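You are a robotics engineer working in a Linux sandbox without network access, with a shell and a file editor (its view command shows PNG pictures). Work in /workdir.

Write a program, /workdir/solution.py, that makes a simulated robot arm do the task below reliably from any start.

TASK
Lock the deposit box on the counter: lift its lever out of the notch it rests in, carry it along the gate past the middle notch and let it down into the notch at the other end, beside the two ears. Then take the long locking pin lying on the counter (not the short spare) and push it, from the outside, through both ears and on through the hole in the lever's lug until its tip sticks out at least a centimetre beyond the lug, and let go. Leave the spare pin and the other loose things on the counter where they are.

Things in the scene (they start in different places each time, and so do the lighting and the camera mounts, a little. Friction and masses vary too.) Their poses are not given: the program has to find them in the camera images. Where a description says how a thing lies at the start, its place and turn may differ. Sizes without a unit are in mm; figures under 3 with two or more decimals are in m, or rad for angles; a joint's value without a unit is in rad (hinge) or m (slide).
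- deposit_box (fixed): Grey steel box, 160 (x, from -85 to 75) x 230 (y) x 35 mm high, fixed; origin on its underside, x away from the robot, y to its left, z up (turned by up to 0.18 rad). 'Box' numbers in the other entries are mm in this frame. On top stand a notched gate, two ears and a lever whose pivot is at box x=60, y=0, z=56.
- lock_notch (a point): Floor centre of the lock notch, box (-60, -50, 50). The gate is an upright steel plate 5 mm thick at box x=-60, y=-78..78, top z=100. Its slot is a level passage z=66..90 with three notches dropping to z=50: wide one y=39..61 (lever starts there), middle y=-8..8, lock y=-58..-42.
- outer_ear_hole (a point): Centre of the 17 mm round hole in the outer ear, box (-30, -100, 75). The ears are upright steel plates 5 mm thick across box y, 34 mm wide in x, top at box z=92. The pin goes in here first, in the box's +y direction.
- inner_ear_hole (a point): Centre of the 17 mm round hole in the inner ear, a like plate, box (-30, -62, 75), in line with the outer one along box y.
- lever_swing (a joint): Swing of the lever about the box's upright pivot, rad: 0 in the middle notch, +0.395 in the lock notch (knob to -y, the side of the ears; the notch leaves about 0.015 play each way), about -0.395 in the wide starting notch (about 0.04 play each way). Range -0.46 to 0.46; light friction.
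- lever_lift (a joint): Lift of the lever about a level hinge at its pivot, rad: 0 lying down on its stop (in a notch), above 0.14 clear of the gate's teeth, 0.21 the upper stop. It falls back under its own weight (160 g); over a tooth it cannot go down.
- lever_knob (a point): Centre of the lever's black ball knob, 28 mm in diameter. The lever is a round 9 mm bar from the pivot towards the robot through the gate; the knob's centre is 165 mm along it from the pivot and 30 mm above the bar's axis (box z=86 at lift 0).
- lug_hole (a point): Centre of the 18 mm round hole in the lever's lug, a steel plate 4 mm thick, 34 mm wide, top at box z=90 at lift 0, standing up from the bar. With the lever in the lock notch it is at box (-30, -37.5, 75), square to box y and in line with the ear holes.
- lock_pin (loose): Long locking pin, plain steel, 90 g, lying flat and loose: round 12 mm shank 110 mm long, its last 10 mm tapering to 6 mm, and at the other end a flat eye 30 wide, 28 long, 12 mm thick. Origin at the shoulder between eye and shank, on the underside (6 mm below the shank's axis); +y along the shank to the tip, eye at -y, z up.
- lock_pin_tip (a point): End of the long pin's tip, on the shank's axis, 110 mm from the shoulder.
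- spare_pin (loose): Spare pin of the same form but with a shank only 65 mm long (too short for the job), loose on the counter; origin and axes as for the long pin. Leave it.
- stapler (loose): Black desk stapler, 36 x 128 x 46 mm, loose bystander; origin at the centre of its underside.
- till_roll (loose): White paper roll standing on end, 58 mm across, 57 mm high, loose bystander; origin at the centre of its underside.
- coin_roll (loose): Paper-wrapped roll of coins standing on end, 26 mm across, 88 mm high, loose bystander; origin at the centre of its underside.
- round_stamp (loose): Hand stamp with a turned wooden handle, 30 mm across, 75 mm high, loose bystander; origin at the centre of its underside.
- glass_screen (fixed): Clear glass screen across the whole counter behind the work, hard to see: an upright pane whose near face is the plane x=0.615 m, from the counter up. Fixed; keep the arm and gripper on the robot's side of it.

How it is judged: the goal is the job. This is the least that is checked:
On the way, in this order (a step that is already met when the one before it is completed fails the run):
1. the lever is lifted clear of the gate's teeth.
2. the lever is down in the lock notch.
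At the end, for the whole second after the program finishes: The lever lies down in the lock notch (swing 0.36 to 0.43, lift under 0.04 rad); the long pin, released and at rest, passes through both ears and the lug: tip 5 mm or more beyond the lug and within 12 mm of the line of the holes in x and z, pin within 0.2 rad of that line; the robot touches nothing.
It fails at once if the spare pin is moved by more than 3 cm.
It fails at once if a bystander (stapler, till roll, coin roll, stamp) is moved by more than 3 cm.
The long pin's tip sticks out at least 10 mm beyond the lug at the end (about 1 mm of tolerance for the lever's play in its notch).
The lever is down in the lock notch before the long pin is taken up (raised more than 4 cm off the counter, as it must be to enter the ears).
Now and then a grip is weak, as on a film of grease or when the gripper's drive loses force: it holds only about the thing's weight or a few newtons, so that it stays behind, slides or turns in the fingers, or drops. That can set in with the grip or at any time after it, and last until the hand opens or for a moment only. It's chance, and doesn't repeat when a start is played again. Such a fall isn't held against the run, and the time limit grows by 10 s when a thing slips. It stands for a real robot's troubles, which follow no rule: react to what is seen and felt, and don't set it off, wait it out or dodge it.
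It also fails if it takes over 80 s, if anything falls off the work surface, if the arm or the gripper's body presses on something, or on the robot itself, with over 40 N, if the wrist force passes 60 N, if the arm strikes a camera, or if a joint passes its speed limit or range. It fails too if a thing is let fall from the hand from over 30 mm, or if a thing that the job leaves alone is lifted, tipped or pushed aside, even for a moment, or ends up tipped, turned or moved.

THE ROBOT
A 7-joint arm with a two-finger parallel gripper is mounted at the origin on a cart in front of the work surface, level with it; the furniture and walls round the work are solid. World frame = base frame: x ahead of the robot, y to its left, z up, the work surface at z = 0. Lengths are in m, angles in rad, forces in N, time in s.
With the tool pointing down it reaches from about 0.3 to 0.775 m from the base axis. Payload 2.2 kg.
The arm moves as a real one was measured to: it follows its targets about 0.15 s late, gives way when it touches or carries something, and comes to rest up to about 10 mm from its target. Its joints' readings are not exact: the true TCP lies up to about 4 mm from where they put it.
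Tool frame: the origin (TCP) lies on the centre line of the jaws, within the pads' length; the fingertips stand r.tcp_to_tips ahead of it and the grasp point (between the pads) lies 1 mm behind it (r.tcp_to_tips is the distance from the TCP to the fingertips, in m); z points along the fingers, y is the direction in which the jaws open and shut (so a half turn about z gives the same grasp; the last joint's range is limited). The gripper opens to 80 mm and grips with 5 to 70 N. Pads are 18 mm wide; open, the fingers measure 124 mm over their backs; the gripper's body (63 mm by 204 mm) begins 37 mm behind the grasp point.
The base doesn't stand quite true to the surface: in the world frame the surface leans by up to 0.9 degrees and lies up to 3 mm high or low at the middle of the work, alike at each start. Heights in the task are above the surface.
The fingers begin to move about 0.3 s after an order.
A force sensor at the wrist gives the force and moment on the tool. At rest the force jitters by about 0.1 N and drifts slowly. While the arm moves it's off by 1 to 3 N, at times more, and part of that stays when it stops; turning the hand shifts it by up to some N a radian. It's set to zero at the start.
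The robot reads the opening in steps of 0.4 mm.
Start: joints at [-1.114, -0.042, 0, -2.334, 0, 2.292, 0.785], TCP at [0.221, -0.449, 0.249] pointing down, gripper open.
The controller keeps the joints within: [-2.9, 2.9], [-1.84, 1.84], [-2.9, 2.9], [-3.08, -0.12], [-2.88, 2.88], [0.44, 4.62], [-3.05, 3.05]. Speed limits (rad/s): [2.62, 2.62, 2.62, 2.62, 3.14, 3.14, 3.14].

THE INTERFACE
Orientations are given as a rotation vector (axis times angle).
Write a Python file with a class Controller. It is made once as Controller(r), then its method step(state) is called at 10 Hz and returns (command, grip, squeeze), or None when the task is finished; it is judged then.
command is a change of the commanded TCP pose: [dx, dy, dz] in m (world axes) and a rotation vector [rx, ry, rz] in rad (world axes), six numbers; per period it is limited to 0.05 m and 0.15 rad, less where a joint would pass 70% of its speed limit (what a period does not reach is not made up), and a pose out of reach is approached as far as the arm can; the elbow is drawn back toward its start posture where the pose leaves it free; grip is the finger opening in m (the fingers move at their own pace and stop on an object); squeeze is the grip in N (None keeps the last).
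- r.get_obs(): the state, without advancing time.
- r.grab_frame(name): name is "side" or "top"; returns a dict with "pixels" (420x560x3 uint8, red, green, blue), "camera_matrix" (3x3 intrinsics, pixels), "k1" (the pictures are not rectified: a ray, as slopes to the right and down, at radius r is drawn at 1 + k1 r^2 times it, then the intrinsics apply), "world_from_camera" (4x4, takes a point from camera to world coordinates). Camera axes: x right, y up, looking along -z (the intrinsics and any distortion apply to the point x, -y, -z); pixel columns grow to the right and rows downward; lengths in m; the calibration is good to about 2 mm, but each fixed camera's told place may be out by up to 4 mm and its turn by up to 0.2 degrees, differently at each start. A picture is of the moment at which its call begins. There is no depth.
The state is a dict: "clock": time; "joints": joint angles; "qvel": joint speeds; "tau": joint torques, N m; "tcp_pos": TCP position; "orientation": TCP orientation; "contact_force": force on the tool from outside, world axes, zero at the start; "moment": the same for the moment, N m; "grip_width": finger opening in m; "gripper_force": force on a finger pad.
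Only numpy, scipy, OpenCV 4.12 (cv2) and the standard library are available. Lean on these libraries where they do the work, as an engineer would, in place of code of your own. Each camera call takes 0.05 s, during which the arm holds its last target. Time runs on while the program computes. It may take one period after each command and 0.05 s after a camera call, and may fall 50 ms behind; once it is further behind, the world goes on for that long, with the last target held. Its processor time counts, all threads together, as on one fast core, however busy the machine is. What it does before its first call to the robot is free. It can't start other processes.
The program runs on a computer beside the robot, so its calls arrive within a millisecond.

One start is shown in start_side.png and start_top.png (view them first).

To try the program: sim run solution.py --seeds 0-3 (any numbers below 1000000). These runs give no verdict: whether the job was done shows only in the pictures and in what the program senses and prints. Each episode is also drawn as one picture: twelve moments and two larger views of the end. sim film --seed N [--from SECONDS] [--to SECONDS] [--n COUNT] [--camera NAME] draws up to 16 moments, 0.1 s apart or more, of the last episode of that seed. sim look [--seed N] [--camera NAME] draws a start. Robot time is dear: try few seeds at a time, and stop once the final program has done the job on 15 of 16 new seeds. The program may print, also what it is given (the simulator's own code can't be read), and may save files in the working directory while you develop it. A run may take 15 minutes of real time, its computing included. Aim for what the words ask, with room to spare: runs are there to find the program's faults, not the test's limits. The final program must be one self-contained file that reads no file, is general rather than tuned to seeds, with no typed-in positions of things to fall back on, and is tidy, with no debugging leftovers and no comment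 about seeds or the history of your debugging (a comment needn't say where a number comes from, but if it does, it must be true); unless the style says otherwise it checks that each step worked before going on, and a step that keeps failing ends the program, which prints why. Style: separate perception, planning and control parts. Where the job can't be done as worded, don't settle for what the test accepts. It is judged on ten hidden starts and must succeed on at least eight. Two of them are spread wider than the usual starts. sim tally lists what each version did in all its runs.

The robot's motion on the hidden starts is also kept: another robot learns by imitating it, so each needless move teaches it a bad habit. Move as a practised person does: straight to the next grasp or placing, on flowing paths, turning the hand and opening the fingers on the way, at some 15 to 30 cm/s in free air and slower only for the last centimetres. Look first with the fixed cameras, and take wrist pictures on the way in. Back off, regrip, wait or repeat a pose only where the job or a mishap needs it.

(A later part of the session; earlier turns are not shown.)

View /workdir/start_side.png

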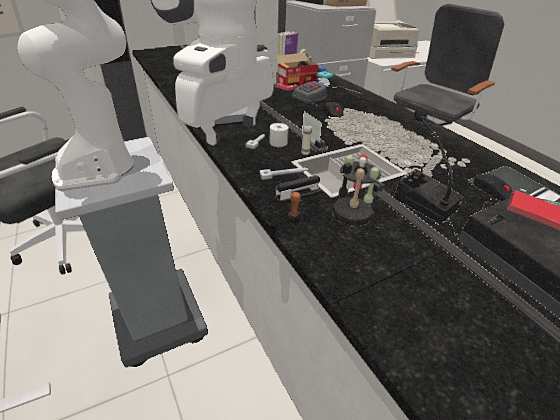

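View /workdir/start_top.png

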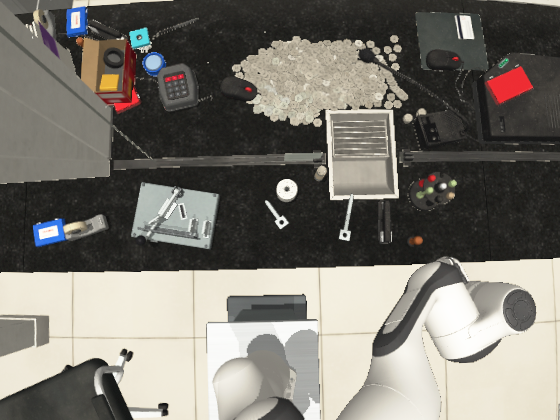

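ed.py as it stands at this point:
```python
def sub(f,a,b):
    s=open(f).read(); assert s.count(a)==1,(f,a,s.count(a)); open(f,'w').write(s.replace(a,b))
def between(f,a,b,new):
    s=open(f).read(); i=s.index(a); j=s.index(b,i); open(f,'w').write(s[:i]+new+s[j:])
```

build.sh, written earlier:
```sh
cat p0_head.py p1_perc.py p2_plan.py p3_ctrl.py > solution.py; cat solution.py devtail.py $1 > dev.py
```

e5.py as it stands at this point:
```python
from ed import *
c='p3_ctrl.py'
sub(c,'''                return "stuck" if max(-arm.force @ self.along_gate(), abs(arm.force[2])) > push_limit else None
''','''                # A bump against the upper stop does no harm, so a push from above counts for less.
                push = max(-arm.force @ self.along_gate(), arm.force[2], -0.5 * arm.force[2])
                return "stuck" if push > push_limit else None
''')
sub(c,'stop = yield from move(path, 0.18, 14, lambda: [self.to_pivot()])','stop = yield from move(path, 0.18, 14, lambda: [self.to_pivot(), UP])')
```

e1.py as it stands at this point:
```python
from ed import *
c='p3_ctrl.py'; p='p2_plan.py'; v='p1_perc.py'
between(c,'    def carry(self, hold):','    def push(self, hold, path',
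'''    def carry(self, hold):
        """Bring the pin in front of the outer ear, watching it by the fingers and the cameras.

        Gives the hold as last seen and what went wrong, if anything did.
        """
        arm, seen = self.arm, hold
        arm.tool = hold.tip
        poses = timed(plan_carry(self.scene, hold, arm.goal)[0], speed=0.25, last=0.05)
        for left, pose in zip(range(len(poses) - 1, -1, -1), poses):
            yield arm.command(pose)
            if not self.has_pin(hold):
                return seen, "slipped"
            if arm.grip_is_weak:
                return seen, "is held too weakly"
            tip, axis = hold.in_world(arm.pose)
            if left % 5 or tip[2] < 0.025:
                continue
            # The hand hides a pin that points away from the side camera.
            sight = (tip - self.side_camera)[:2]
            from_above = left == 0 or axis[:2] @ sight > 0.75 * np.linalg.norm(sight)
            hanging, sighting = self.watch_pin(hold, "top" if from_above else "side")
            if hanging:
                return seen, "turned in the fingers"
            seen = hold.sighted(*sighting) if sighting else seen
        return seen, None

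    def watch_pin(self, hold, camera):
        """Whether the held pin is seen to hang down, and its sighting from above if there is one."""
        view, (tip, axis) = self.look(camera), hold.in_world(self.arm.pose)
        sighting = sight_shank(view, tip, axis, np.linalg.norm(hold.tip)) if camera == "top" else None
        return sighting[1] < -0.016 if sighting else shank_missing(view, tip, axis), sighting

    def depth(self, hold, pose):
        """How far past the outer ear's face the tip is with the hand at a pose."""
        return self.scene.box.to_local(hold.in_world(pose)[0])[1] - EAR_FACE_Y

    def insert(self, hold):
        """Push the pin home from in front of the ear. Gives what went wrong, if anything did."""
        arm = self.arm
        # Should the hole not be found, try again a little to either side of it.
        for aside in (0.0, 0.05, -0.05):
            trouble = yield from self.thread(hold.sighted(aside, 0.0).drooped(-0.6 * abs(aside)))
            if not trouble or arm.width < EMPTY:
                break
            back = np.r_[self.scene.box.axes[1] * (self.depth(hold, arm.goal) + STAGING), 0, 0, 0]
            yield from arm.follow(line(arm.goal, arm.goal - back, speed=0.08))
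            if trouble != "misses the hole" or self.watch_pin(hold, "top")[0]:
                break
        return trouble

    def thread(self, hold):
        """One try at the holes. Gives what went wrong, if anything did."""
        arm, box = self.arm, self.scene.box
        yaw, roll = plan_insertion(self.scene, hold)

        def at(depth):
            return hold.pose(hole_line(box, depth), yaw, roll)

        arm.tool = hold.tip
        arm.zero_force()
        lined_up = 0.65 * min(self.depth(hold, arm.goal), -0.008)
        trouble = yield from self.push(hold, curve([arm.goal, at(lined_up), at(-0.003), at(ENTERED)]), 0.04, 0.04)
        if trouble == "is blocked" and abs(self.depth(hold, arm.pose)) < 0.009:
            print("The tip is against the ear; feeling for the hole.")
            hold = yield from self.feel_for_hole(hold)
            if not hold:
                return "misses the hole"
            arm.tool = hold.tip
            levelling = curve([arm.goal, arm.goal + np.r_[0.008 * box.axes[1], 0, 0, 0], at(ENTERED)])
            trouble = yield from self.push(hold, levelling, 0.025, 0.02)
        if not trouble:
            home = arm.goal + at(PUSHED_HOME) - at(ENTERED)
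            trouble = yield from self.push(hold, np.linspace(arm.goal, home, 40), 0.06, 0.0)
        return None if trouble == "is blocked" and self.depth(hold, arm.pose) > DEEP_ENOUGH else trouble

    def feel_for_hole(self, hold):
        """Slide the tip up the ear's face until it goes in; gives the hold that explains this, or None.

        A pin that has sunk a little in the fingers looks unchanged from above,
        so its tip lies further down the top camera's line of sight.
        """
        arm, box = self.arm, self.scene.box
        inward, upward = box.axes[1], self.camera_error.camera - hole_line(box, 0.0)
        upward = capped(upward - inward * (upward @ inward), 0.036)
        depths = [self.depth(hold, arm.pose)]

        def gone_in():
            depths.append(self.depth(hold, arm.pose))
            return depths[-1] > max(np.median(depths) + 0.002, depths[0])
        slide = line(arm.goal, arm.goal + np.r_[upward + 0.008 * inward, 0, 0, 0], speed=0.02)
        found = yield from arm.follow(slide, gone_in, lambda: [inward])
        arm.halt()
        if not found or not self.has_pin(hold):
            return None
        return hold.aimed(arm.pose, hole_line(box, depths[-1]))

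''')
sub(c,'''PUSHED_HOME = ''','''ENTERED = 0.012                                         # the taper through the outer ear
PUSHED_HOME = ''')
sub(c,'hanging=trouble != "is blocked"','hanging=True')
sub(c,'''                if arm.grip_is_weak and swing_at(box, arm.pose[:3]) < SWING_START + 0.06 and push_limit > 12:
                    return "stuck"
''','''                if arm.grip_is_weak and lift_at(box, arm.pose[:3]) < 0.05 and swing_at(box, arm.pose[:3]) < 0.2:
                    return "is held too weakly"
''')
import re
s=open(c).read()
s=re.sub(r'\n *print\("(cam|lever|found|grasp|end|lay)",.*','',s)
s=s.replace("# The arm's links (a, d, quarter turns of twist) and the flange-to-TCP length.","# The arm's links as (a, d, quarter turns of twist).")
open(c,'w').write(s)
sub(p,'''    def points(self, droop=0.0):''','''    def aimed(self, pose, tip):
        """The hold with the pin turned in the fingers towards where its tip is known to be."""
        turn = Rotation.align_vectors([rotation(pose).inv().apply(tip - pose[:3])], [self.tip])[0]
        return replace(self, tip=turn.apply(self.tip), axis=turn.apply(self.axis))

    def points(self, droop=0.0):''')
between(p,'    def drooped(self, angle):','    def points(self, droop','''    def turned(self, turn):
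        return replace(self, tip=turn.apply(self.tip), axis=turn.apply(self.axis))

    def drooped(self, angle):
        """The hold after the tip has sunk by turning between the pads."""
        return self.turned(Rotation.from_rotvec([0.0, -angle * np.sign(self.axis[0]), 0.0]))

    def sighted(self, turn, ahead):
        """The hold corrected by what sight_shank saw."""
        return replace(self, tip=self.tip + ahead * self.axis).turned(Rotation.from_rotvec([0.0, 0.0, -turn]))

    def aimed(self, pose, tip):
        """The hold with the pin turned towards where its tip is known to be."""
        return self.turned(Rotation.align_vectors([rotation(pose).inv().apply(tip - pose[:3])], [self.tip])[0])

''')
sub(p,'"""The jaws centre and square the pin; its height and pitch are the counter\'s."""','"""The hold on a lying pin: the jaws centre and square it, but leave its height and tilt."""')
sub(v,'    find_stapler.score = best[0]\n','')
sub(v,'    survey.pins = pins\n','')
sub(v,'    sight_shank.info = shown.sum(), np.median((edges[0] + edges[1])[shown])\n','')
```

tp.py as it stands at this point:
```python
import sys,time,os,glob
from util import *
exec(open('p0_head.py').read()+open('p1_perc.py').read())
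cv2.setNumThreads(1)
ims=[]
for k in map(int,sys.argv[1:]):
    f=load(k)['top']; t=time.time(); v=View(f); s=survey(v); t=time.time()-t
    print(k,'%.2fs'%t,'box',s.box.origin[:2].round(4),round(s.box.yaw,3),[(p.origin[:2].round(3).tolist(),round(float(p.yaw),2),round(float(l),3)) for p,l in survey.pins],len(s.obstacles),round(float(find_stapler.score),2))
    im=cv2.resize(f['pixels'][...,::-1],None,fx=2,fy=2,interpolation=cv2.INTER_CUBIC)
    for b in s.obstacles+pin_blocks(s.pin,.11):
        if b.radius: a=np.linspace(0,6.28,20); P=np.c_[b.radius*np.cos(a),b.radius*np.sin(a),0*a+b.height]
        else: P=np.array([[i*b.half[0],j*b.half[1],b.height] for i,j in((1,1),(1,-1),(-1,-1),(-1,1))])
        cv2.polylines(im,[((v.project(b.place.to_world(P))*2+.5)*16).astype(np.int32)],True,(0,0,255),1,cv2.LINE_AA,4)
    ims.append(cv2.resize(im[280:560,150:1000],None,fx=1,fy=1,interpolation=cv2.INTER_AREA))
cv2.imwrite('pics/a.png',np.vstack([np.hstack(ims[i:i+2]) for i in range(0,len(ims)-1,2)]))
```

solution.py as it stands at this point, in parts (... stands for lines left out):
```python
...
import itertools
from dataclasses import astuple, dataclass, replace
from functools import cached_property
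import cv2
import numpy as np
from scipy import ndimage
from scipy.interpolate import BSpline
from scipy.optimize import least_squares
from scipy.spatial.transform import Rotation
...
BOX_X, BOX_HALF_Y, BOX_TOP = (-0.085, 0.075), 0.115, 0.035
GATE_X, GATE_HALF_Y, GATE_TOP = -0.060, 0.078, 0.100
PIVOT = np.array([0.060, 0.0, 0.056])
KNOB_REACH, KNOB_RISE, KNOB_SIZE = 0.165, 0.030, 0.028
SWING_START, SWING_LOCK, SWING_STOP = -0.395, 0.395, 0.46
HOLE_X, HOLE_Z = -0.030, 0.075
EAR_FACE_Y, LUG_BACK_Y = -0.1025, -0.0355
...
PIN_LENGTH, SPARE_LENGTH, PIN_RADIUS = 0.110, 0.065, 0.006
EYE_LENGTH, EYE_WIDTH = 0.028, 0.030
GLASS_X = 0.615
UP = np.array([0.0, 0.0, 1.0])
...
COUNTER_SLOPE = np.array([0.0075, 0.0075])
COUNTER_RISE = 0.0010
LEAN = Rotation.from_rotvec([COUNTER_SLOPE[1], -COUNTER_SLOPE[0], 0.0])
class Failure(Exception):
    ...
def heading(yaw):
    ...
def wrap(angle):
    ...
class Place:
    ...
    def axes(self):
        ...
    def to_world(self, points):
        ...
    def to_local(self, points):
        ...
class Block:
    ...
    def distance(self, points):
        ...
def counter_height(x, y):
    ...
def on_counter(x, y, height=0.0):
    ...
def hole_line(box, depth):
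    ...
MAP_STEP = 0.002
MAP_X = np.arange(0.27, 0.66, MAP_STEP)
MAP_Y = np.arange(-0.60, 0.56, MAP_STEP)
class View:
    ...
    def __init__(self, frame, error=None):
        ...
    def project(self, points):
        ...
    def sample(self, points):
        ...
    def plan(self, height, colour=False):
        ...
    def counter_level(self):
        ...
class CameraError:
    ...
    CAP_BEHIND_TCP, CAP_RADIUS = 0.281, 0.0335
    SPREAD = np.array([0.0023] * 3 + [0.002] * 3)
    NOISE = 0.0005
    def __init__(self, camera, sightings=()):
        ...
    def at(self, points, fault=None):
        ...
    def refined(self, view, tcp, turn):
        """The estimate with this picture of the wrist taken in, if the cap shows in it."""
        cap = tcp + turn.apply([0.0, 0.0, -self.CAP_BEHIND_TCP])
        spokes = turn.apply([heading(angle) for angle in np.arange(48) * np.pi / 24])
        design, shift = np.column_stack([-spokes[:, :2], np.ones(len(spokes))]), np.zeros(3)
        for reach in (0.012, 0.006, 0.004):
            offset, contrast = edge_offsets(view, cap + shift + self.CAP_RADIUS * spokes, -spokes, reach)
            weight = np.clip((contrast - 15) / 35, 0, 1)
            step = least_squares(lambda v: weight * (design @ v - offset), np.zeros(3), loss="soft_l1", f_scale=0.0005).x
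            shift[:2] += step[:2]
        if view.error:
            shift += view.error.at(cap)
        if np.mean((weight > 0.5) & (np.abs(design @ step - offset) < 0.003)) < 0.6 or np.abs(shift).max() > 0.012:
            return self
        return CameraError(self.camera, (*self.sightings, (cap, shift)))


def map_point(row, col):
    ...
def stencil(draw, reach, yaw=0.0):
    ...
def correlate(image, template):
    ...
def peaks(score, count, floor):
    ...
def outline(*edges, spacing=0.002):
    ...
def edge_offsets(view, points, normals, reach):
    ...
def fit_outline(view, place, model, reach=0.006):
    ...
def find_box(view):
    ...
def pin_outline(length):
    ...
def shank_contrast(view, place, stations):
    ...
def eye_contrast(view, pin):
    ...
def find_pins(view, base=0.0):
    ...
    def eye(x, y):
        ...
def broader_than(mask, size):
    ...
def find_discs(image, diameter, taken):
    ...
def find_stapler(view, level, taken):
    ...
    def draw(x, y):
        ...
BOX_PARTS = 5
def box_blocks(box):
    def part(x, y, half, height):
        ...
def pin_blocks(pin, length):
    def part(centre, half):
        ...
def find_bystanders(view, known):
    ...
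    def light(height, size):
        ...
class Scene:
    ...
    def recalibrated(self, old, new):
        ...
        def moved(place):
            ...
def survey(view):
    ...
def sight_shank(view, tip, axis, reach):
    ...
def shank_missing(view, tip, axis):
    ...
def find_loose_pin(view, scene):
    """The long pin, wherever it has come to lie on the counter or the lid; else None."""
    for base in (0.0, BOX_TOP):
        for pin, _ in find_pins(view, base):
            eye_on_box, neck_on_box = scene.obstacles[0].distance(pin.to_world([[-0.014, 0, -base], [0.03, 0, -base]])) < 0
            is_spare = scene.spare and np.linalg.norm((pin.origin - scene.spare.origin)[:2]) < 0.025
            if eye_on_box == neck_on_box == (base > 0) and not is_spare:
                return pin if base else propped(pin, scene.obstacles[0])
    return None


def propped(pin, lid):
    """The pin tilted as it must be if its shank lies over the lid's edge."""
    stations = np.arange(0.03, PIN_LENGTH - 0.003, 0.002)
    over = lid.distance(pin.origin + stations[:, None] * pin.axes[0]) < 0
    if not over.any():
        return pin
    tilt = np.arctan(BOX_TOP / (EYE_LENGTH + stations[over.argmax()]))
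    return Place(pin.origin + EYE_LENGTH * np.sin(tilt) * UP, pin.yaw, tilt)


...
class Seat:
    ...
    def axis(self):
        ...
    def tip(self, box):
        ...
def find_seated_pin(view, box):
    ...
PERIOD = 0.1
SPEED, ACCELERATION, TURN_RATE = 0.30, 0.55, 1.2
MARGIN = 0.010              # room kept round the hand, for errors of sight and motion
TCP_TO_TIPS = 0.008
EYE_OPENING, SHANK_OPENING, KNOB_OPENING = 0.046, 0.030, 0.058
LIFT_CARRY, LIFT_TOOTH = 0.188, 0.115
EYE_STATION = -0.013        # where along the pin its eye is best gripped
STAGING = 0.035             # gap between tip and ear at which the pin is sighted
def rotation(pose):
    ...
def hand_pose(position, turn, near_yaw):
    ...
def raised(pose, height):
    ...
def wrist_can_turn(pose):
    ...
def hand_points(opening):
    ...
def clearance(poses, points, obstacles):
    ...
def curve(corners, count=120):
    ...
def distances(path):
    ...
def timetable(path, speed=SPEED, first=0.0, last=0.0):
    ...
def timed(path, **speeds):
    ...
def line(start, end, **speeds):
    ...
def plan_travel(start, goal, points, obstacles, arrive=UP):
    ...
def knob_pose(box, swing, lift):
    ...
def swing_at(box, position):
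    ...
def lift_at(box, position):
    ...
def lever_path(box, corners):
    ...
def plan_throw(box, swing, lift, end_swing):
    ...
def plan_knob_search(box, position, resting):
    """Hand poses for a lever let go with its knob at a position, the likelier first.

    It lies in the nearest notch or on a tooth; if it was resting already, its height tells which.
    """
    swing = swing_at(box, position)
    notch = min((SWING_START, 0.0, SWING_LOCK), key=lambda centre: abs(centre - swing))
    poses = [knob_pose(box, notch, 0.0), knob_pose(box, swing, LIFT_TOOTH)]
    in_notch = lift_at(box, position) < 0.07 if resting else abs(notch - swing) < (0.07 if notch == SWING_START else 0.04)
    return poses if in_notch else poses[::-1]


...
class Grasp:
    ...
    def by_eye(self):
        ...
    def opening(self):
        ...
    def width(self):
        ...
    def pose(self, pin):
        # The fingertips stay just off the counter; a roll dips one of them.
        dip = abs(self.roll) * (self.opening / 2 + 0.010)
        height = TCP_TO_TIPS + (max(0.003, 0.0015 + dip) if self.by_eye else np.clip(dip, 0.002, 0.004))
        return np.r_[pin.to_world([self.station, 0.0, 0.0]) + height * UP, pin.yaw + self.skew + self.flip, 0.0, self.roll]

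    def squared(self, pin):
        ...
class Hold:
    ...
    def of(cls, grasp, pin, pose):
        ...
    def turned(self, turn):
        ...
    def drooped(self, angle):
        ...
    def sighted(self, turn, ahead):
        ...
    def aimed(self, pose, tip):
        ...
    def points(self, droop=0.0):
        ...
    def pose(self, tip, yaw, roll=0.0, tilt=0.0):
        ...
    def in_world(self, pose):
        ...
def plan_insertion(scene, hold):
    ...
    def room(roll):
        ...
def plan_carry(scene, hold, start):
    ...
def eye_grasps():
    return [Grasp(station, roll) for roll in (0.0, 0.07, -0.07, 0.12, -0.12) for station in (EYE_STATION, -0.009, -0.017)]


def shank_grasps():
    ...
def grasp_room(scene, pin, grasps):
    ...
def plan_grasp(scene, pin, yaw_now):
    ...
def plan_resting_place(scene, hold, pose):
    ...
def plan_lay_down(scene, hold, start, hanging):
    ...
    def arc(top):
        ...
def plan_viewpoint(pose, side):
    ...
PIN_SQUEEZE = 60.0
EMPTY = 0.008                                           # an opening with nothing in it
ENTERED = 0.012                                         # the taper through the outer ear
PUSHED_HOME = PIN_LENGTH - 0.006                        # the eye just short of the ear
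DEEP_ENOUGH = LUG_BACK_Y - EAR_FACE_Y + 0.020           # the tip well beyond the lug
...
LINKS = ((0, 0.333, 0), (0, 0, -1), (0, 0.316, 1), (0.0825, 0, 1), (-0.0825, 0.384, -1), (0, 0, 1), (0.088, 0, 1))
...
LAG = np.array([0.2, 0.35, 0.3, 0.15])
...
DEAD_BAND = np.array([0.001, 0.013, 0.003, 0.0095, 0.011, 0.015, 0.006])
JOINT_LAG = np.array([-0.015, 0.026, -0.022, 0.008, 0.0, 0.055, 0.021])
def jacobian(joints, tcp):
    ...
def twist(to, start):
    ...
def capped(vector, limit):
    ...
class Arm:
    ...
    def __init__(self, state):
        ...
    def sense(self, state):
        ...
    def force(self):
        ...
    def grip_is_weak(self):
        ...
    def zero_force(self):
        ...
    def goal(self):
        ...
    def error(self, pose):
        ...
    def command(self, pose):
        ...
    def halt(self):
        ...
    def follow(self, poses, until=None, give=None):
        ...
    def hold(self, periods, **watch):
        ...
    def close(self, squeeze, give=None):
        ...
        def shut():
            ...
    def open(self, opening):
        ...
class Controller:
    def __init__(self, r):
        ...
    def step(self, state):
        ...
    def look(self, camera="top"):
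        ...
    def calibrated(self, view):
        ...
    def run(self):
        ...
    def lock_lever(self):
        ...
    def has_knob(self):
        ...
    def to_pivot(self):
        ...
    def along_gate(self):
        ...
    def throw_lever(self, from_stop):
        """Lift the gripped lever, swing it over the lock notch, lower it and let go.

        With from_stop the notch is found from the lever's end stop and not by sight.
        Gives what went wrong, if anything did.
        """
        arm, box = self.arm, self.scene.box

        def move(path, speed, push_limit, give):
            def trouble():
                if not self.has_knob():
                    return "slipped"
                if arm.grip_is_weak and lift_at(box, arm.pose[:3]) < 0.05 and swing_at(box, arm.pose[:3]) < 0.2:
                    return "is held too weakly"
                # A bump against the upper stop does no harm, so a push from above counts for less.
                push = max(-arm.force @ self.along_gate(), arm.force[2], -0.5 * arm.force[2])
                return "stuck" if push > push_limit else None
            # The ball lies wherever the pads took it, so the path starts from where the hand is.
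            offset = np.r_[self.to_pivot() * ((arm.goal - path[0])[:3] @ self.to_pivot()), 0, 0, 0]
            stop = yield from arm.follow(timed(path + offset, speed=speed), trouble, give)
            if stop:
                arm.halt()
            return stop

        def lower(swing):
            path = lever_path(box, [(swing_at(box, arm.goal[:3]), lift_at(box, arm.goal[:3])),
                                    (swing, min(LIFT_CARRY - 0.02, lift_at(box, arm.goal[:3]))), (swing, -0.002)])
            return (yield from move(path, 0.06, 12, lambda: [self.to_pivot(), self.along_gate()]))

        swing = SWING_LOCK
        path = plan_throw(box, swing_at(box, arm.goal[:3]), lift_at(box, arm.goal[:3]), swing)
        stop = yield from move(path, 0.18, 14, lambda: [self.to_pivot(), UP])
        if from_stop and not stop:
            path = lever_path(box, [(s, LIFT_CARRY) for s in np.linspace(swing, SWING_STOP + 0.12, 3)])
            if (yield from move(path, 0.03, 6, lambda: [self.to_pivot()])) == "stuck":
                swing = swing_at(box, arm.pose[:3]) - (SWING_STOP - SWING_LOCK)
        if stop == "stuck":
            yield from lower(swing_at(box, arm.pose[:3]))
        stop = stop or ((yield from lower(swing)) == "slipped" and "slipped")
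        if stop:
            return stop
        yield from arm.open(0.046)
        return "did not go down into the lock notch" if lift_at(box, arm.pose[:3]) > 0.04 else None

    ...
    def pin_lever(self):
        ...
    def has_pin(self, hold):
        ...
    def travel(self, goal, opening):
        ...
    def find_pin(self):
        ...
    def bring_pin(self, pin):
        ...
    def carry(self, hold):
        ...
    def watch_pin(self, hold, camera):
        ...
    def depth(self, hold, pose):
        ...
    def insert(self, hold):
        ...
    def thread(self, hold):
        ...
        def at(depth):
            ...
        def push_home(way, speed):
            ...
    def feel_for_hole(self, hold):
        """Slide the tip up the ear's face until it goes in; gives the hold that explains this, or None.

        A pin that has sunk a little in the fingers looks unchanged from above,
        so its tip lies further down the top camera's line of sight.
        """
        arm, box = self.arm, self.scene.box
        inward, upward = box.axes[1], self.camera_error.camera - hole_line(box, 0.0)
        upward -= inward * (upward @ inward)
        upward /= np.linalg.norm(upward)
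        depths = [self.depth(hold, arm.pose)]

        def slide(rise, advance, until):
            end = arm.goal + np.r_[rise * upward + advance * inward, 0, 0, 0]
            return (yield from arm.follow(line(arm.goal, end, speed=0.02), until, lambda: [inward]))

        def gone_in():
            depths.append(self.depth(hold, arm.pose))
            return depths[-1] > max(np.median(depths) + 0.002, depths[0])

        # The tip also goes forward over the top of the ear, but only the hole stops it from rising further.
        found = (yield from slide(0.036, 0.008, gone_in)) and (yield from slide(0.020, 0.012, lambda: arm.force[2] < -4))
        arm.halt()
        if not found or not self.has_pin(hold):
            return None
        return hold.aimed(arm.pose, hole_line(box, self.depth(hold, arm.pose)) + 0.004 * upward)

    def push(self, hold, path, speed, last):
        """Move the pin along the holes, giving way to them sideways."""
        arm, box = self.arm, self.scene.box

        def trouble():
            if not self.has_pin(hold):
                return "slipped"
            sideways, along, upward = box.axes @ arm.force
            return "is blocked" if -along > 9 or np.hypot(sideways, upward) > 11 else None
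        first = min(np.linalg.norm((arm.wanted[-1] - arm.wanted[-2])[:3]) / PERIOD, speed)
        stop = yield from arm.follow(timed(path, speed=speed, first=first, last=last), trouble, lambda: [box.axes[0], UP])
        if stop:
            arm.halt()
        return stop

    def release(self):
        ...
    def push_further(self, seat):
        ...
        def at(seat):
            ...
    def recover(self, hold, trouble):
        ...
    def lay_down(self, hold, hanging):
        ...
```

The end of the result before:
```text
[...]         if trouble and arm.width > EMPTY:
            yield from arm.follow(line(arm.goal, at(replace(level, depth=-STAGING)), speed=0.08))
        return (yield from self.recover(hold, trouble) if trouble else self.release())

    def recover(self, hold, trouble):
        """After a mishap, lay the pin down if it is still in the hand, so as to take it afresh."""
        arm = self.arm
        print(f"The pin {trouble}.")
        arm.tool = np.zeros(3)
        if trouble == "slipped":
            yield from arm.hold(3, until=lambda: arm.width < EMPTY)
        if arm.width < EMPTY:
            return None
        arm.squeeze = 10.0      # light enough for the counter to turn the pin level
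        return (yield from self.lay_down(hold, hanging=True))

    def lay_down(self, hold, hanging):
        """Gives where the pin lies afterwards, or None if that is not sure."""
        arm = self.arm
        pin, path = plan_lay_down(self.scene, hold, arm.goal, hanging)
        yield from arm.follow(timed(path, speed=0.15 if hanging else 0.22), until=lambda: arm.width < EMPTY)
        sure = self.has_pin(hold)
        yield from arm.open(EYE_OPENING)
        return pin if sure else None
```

```bash
cd /workdir; cat > e7.py <<'E'
from ed import *
c='p3_ctrl.py'; p='p2_plan.py'; v='p1_perc.py'
sub(c,'''        stop = stop or ((yield from lower(swing)) == "slipped" and "slipped")
        if stop:
            return stop
''','''        if stop:
            return stop
        if (yield from lower(swing)) == "slipped":
            return "slipped"
''')
sub(c,'''        # The tip also goes forward over the top of the ear, but only the hole stops it from rising further.
        found = (yield from slide(0.036, 0.008, gone_in)) and (yield from slide(0.020, 0.012, lambda: arm.force[2] < -4))
''','''        found = yield from slide(0.036, 0.008, gone_in)
        # The tip also goes forward over the top of the ear, but only the hole stops it from rising further.
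        if found:
            found = yield from slide(0.020, 0.012, lambda: arm.force[2] < -4)
''')
sub(c,'''        stop = yield from arm.follow(timed(path, speed=speed, first=first, last=last), trouble, lambda: [box.axes[0], UP])
''','''        poses = timed(path, speed=speed, first=first, last=last)
        stop = yield from arm.follow(poses, trouble, lambda: [box.axes[0], UP])
''')
sub(v,'''            step = least_squares(lambda v: weight * (design @ v - offset), np.zeros(3), loss="soft_l1", f_scale=0.0005).x
''','''            step = least_squares(lambda v: weight * (design @ v - offset), np.zeros(3),
                                 loss="soft_l1", f_scale=0.0005).x
''')
sub(v,'''            eye_on_box, neck_on_box = scene.obstacles[0].distance(pin.to_world([[-0.014, 0, -base], [0.03, 0, -base]])) < 0
''','''            eye_on_box, neck_on_box = lid.distance(pin.to_world([[-0.014, 0, -base], [0.03, 0, -base]])) < 0
''')
sub(v,'''    for base in (0.0, BOX_TOP):
''','''    lid = scene.obstacles[0]
    for base in (0.0, BOX_TOP):
''')
sub(v,'propped(pin, scene.obstacles[0])','propped(pin, lid)')
sub(p,'''    in_notch = lift_at(box, position) < 0.07 if resting else abs(notch - swing) < (0.07 if notch == SWING_START else 0.04)
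''','''    play = 0.07 if notch == SWING_START else 0.04
    in_notch = lift_at(box, position) < 0.07 if resting else abs(notch - swing) < play
''')
sub(p,'''        return np.r_[pin.to_world([self.station, 0.0, 0.0]) + height * UP, pin.yaw + self.skew + self.flip, 0.0, self.roll]
''','''        position = pin.to_world([self.station, 0.0, 0.0]) + height * UP
        return np.r_[position, pin.yaw + self.skew + self.flip, 0.0, self.roll]
''')
sub(p,'''    return [Grasp(station, roll) for roll in (0.0, 0.07, -0.07, 0.12, -0.12) for station in (EYE_STATION, -0.009, -0.017)]
''','''    return [Grasp(station, roll) for roll in (0.0, 0.07, -0.07, 0.12, -0.12)
            for station in (EYE_STATION, -0.009, -0.017)]
''')
E
python3 e7.py; sh build.sh; awk 'length>120' solution.py; python3 -c "import ast;ast.parse(open('solution.py').read())"; sim run solution.py --seeds 200-203; sim tally | tail -2
```

```text
seed 200: ran (20.75 s, 1.0 s of it while the program computed)
  peaks (forces smoothed over 0.04 s; joint_speed as a share of its limit): {'wrist_N': 11.0, 'joint_speed': 0.37}
  printed:
    The box is locked.
seed 201: ran (22.0 s, 1.05 s of it while the program computed)
  peaks (forces smoothed over 0.04 s; joint_speed as a share of its limit): {'wrist_N': 10.71, 'joint_speed': 0.53}
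  printed:
    The box is locked.
seed 202: ran (20.58 s, 0.93 s of it while the program computed)
  peaks (forces smoothed over 0.04 s; joint_speed as a share of its limit): {'wrist_N': 7.59, 'joint_speed': 0.71}
  printed:
    The box is locked.
seed 203: ran (20.74 s, 0.99 s of it while the program computed)
  peaks (forces smoothed over 0.04 s; joint_speed as a share of its limit): {'wrist_N': 11.1, 'joint_speed': 0.37}
  printed:
    The box is locked.
seed 200 drawn, picture: /workdir/pics/film_111_200.png
seed 201 drawn, picture: /workdir/pics/film_111_201.png
seed 202 drawn, picture: /workdir/pics/film_111_202.png
seed 203 drawn, picture: /workdir/pics/film_111_203.png
4 run
version 16, dev.py: 4 runs, on seeds 2,9,13-14; peak wrist force 14 N, highest fall 38 mm, largest shift of a thing to be left alone 0 mm
version 17, solution.py as it stands: 4 runs, on seeds 200-203; peak wrist force 11 N, highest fall 0 mm, largest shift of a thing to be left alone 0 mm
```

```bash
cd /workdir; sim run solution.py --seeds 204-207 | grep -v drawn; sim tally | tail -1; cat > ends.py <<'E'
import cv2,glob,os,sys,numpy as np
out=[]
for s in sys.argv[1:]:
    f=sorted(glob.glob(f'/workdir/pics/film_*_{s}.png'),key=os.path.getmtime)[-1]
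    im=cv2.resize(cv2.imread(f)[825:965,110:470],None,fx=2.6,fy=2.6,interpolation=cv2.INTER_CUBIC)
    cv2.putText(im,s,(5,25),0,.8,(0,255,255),2); out.append(im)
cv2.imwrite('/workdir/pics/a.png',np.vstack([np.hstack(out[i:i+2]) for i in range(0,len(out),2)]))
E
python3 ends.py 200 201 202 203 204 205 206 207
```

View /workdir/pics/a.png

```text
seed 204: ran (24.83 s, 0.93 s of it while the program computed)
  peaks (forces smoothed over 0.04 s; joint_speed as a share of its limit): {'wrist_N': 12.96, 'joint_speed': 0.4}
  printed:
    The box is locked.
seed 205: ran (21.06 s, 0.81 s of it while the program computed)
  peaks (forces smoothed over 0.04 s; joint_speed as a share of its limit): {'wrist_N': 13.29, 'joint_speed': 0.37}
  printed:
    The box is locked.
seed 206: ran (22.05 s, 0.95 s of it while the program computed)
  peaks (forces smoothed over 0.04 s; joint_speed as a share of its limit): {'wrist_N': 14.12, 'joint_speed': 0.4}
  printed:
    The box is locked.
seed 207: ran (21.47 s, 0.92 s of it while the program computed)
  peaks (forces smoothed over 0.04 s; joint_speed as a share of its limit): {'wrist_N': 11.98, 'joint_speed': 0.38}
  printed:
    The box is locked.
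4 run
version 17, solution.py as it stands: 8 runs, on seeds 200-207; peak wrist force 14 N, highest fall 1 mm, largest shift of a thing to be left alone 0 mm
```

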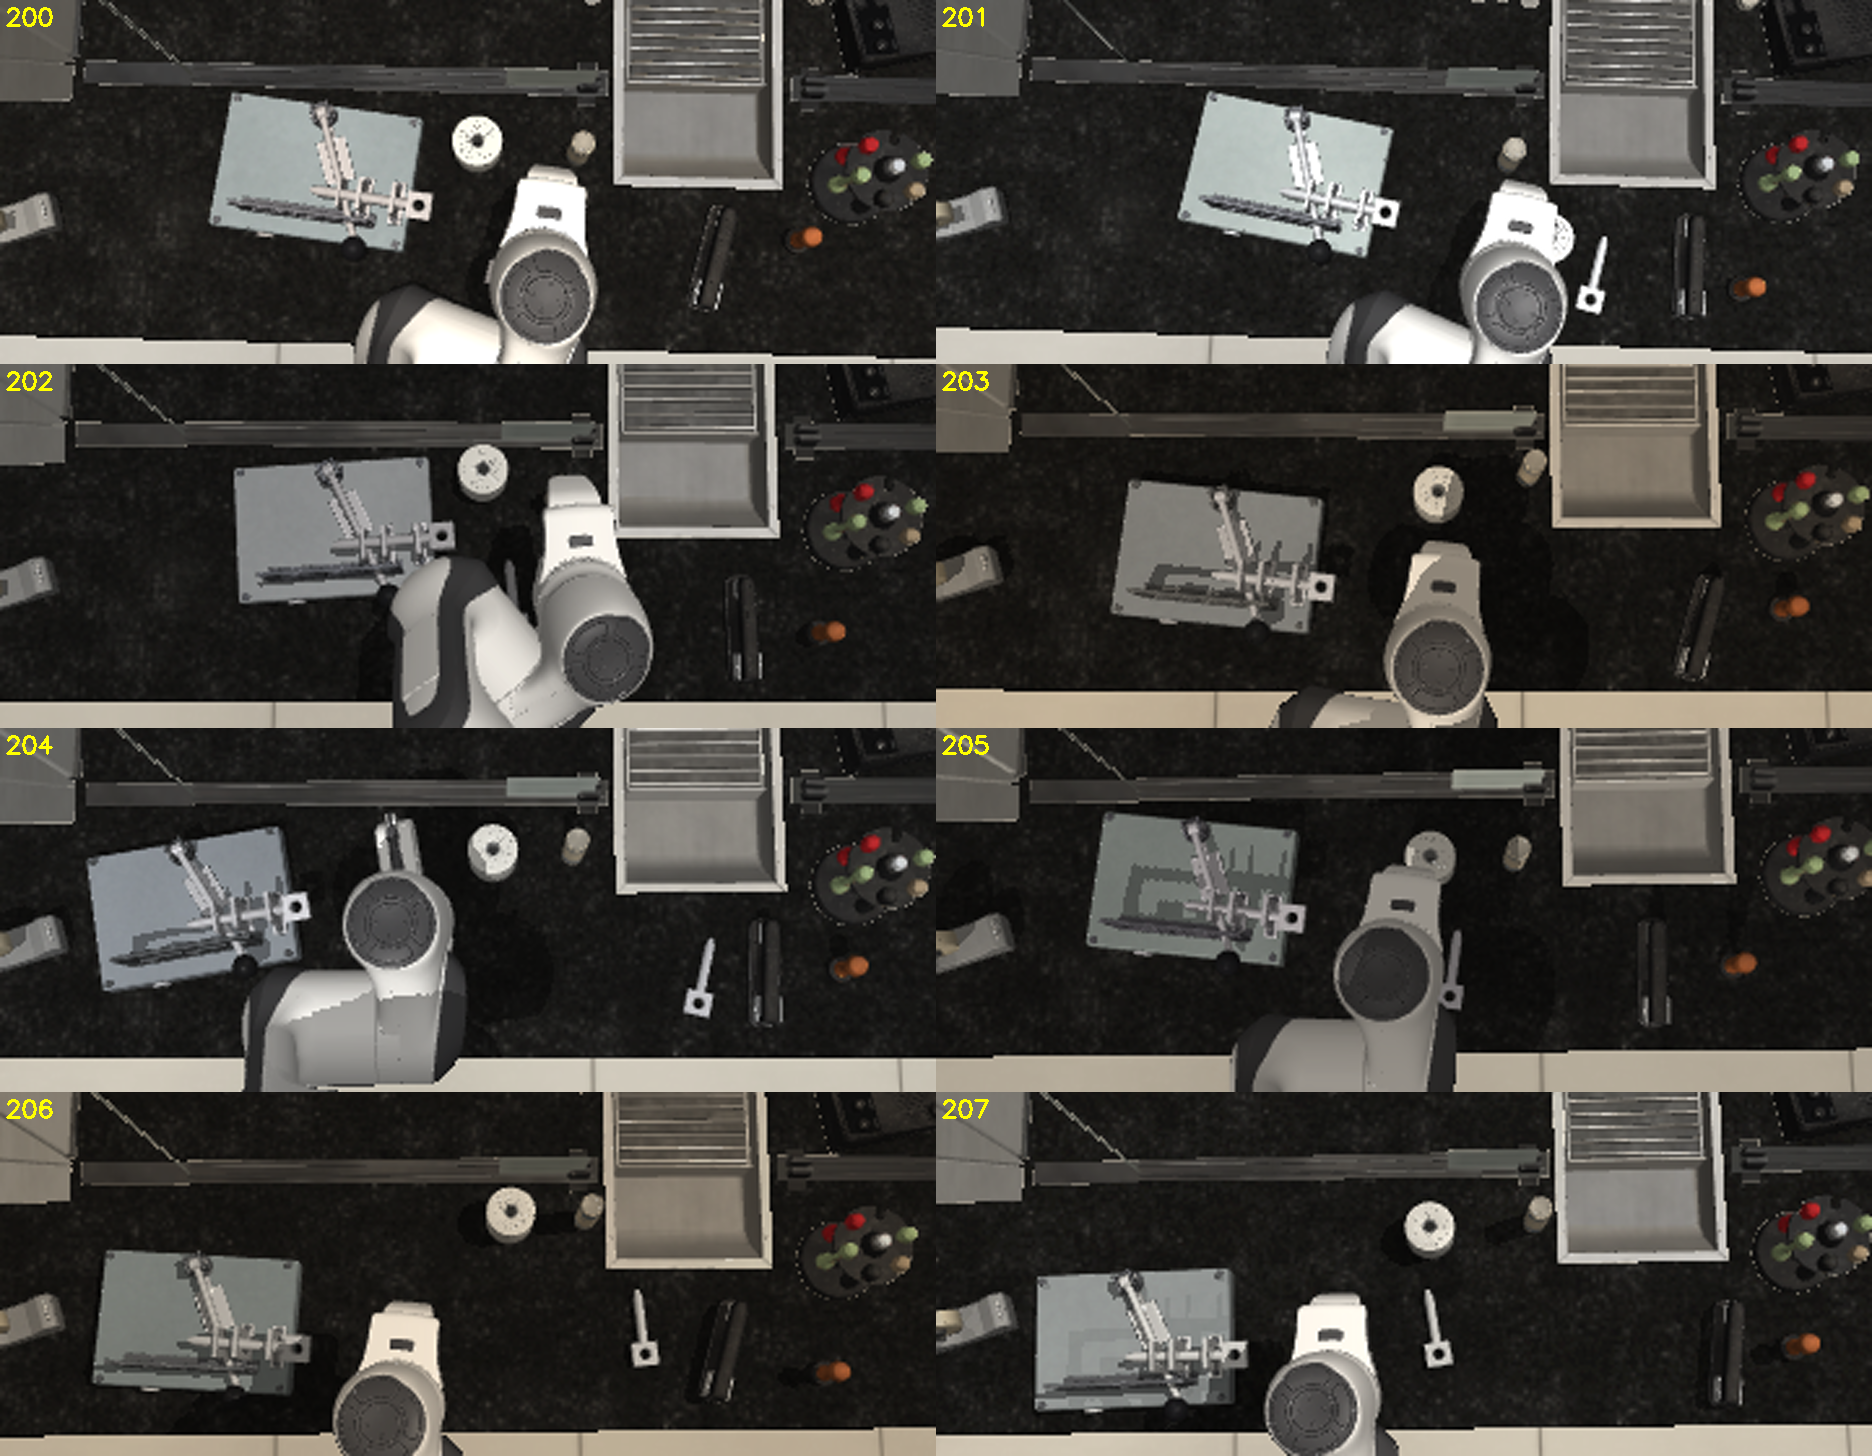

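```bash
cd /workdir; sim run solution.py --seeds 208-211 | grep -v drawn; sim tally | tail -1
```

```text
seed 208: ran (21.34 s, 0.89 s of it while the program computed)
  peaks (forces smoothed over 0.04 s; joint_speed as a share of its limit): {'wrist_N': 13.52, 'joint_speed': 0.37}
  printed:
    The box is locked.
seed 209: ran (21.65 s, 0.95 s of it while the program computed)
  peaks (forces smoothed over 0.04 s; joint_speed as a share of its limit): {'wrist_N': 12.11, 'joint_speed': 0.42}
  printed:
    The box is locked.
seed 210: ran (20.86 s, 1.01 s of it while the program computed)
  peaks (forces smoothed over 0.04 s; joint_speed as a share of its limit): {'wrist_N': 12.21, 'joint_speed': 0.37}
  printed:
    The box is locked.
seed 211: ran (24.44 s, 0.99 s of it while the program computed)
  peaks (forces smoothed over 0.04 s; joint_speed as a share of its limit): {'wrist_N': 14.4, 'joint_speed': 0.35}
  printed:
    The box is locked.
4 run
version 17, solution.py as it stands: 12 runs, on seeds 200-211; peak wrist force 14 N, highest fall 1 mm, largest shift of a thing to be left alone 0 mm
```

```bash
cd /workdir; sim run solution.py --seeds 212-215 | grep -v drawn; sim tally; python3 ends.py 208 209 210 211 212 213 214 215
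```

View /workdir/pics/a.png

```text
seed 212: ran (19.75 s, 0.8 s of it while the program computed)
  peaks (forces smoothed over 0.04 s; joint_speed as a share of its limit): {'wrist_N': 10.31, 'joint_speed': 0.4}
  printed:
    The box is locked.
seed 213: ran (20.44 s, 0.84 s of it while the program computed)
  peaks (forces smoothed over 0.04 s; joint_speed as a share of its limit): {'wrist_N': 10.86, 'joint_speed': 0.38}
  printed:
    The box is locked.
seed 214: ran (20.09 s, 0.89 s of it while the program computed)
  peaks (forces smoothed over 0.04 s; joint_speed as a share of its limit): {'wrist_N': 13.65, 'joint_speed': 0.38}
  printed:
    The box is locked.
seed 215: ran (21.87 s, 0.97 s of it while the program computed)
  peaks (forces smoothed over 0.04 s; joint_speed as a share of its limit): {'wrist_N': 13.78, 'joint_speed': 0.53}
  printed:
    The box is locked.
4 run
versions 1-5: 20 runs
version 6, dev.py: 4 runs, on seeds 8-11; peak wrist force 20 N, highest fall 6 mm, largest shift of a thing to be left alone 4 mm
version 7, dev.py: 2 runs, on seeds 9,11; peak wrist force 14 N, highest fall 1 mm, largest shift of a thing to be left alone 0 mm
version 8, dev.py: 6 runs, on seeds 0-2,5,12,14; peak wrist force 13 N, highest fall 1 mm, largest shift of a thing to be left alone 0 mm
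version 9, grab.py: 48 runs, on seeds 100-147; peak wrist force 0 N, highest fall 0 mm, largest shift of a thing to be left alone 0 mm
version 10, dev.py: 4 runs, on seeds 100-101,104,114; peak wrist force 19 N, highest fall 1 mm, largest shift of a thing to be left alone 0 mm
version 11, dev.py: 4 runs, on seeds 0-1,5,101; peak wrist force 17 N, highest fall 1 mm, largest shift of a thing to be left alone 0 mm
version 12, dev.py: 4 runs, on seeds 0-1,5,101; peak wrist force 17 N, highest fall 1 mm, largest shift of a thing to be left alone 0 mm
version 13, dev.py: 3 runs, on seeds 1,5,101; peak wrist force 19 N, highest fall 1 mm, largest shift of a thing to be left alone 0 mm
version 14, dev.py: 4 runs, on seeds 8,10-12; peak wrist force 27 N, highest fall 1 mm, largest shift of a thing to be left alone 0 mm
version 15, dev.py: 4 runs, on seeds 8,10-12; peak wrist force 13 N, highest fall 41 mm, largest shift of a thing to be left alone 0 mm
version 16, dev.py: 4 runs, on seeds 2,9,13-14; peak wrist force 14 N, highest fall 38 mm, largest shift of a thing to be left alone 0 mm
version 17, solution.py as it stands: 16 runs, on seeds 200-215; peak wrist force 14 N, highest fall 1 mm, largest shift of a thing to be left alone 0 mm
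```

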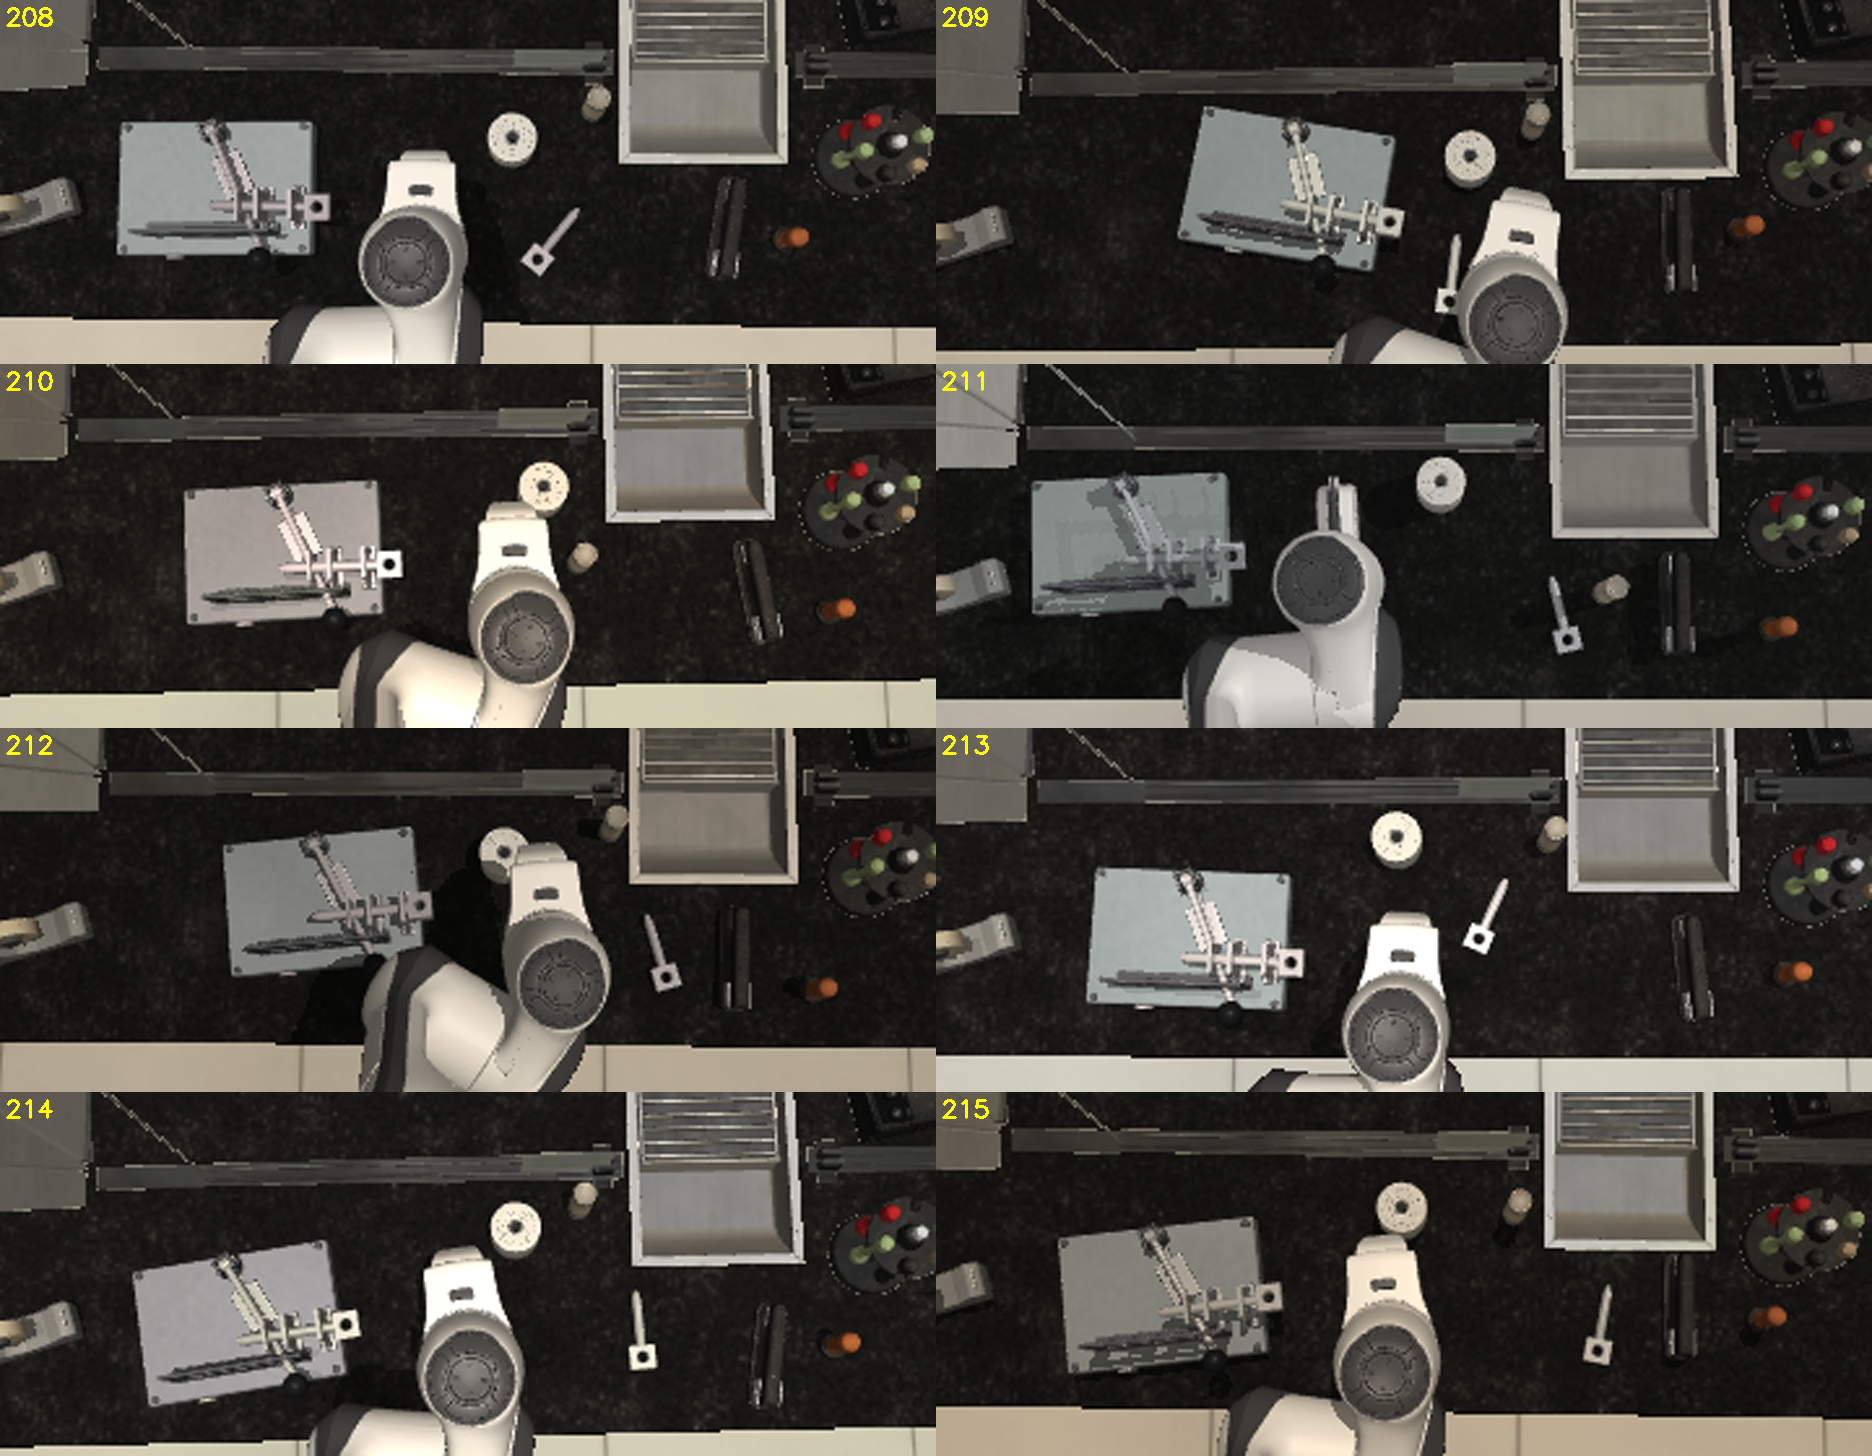

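```bash
cd /workdir; grep -n -i "print(\|seed\|debug\|open(\|^import\|^from" solution.py | grep -v "arm.open\|def open"; wc -l solution.py
```

```text
9:import itertools
10:from dataclasses import astuple, dataclass, replace
11:from functools import cached_property
13:import cv2
14:import numpy as np
15:from scipy import ndimage
16:from scipy.interpolate import BSpline
17:from scipy.optimize import least_squares
18:from scipy.spatial.transform import Rotation
1063:            print(f"Stopped: {failure}.")
1080:        print("The box is locked.")
1108:            print(f"The lever {trouble}; taking it again.")
1221:            print("The fingers missed the pin.")
1227:            print(f"The pin {trouble}; taking it again.")
1302:            print("The tip is against the ear; feeling for the hole.")
1368:        print("The pin is not deep enough; pushing it further.")
1393:        print(f"The pin {trouble}.")
1409 solution.py
```

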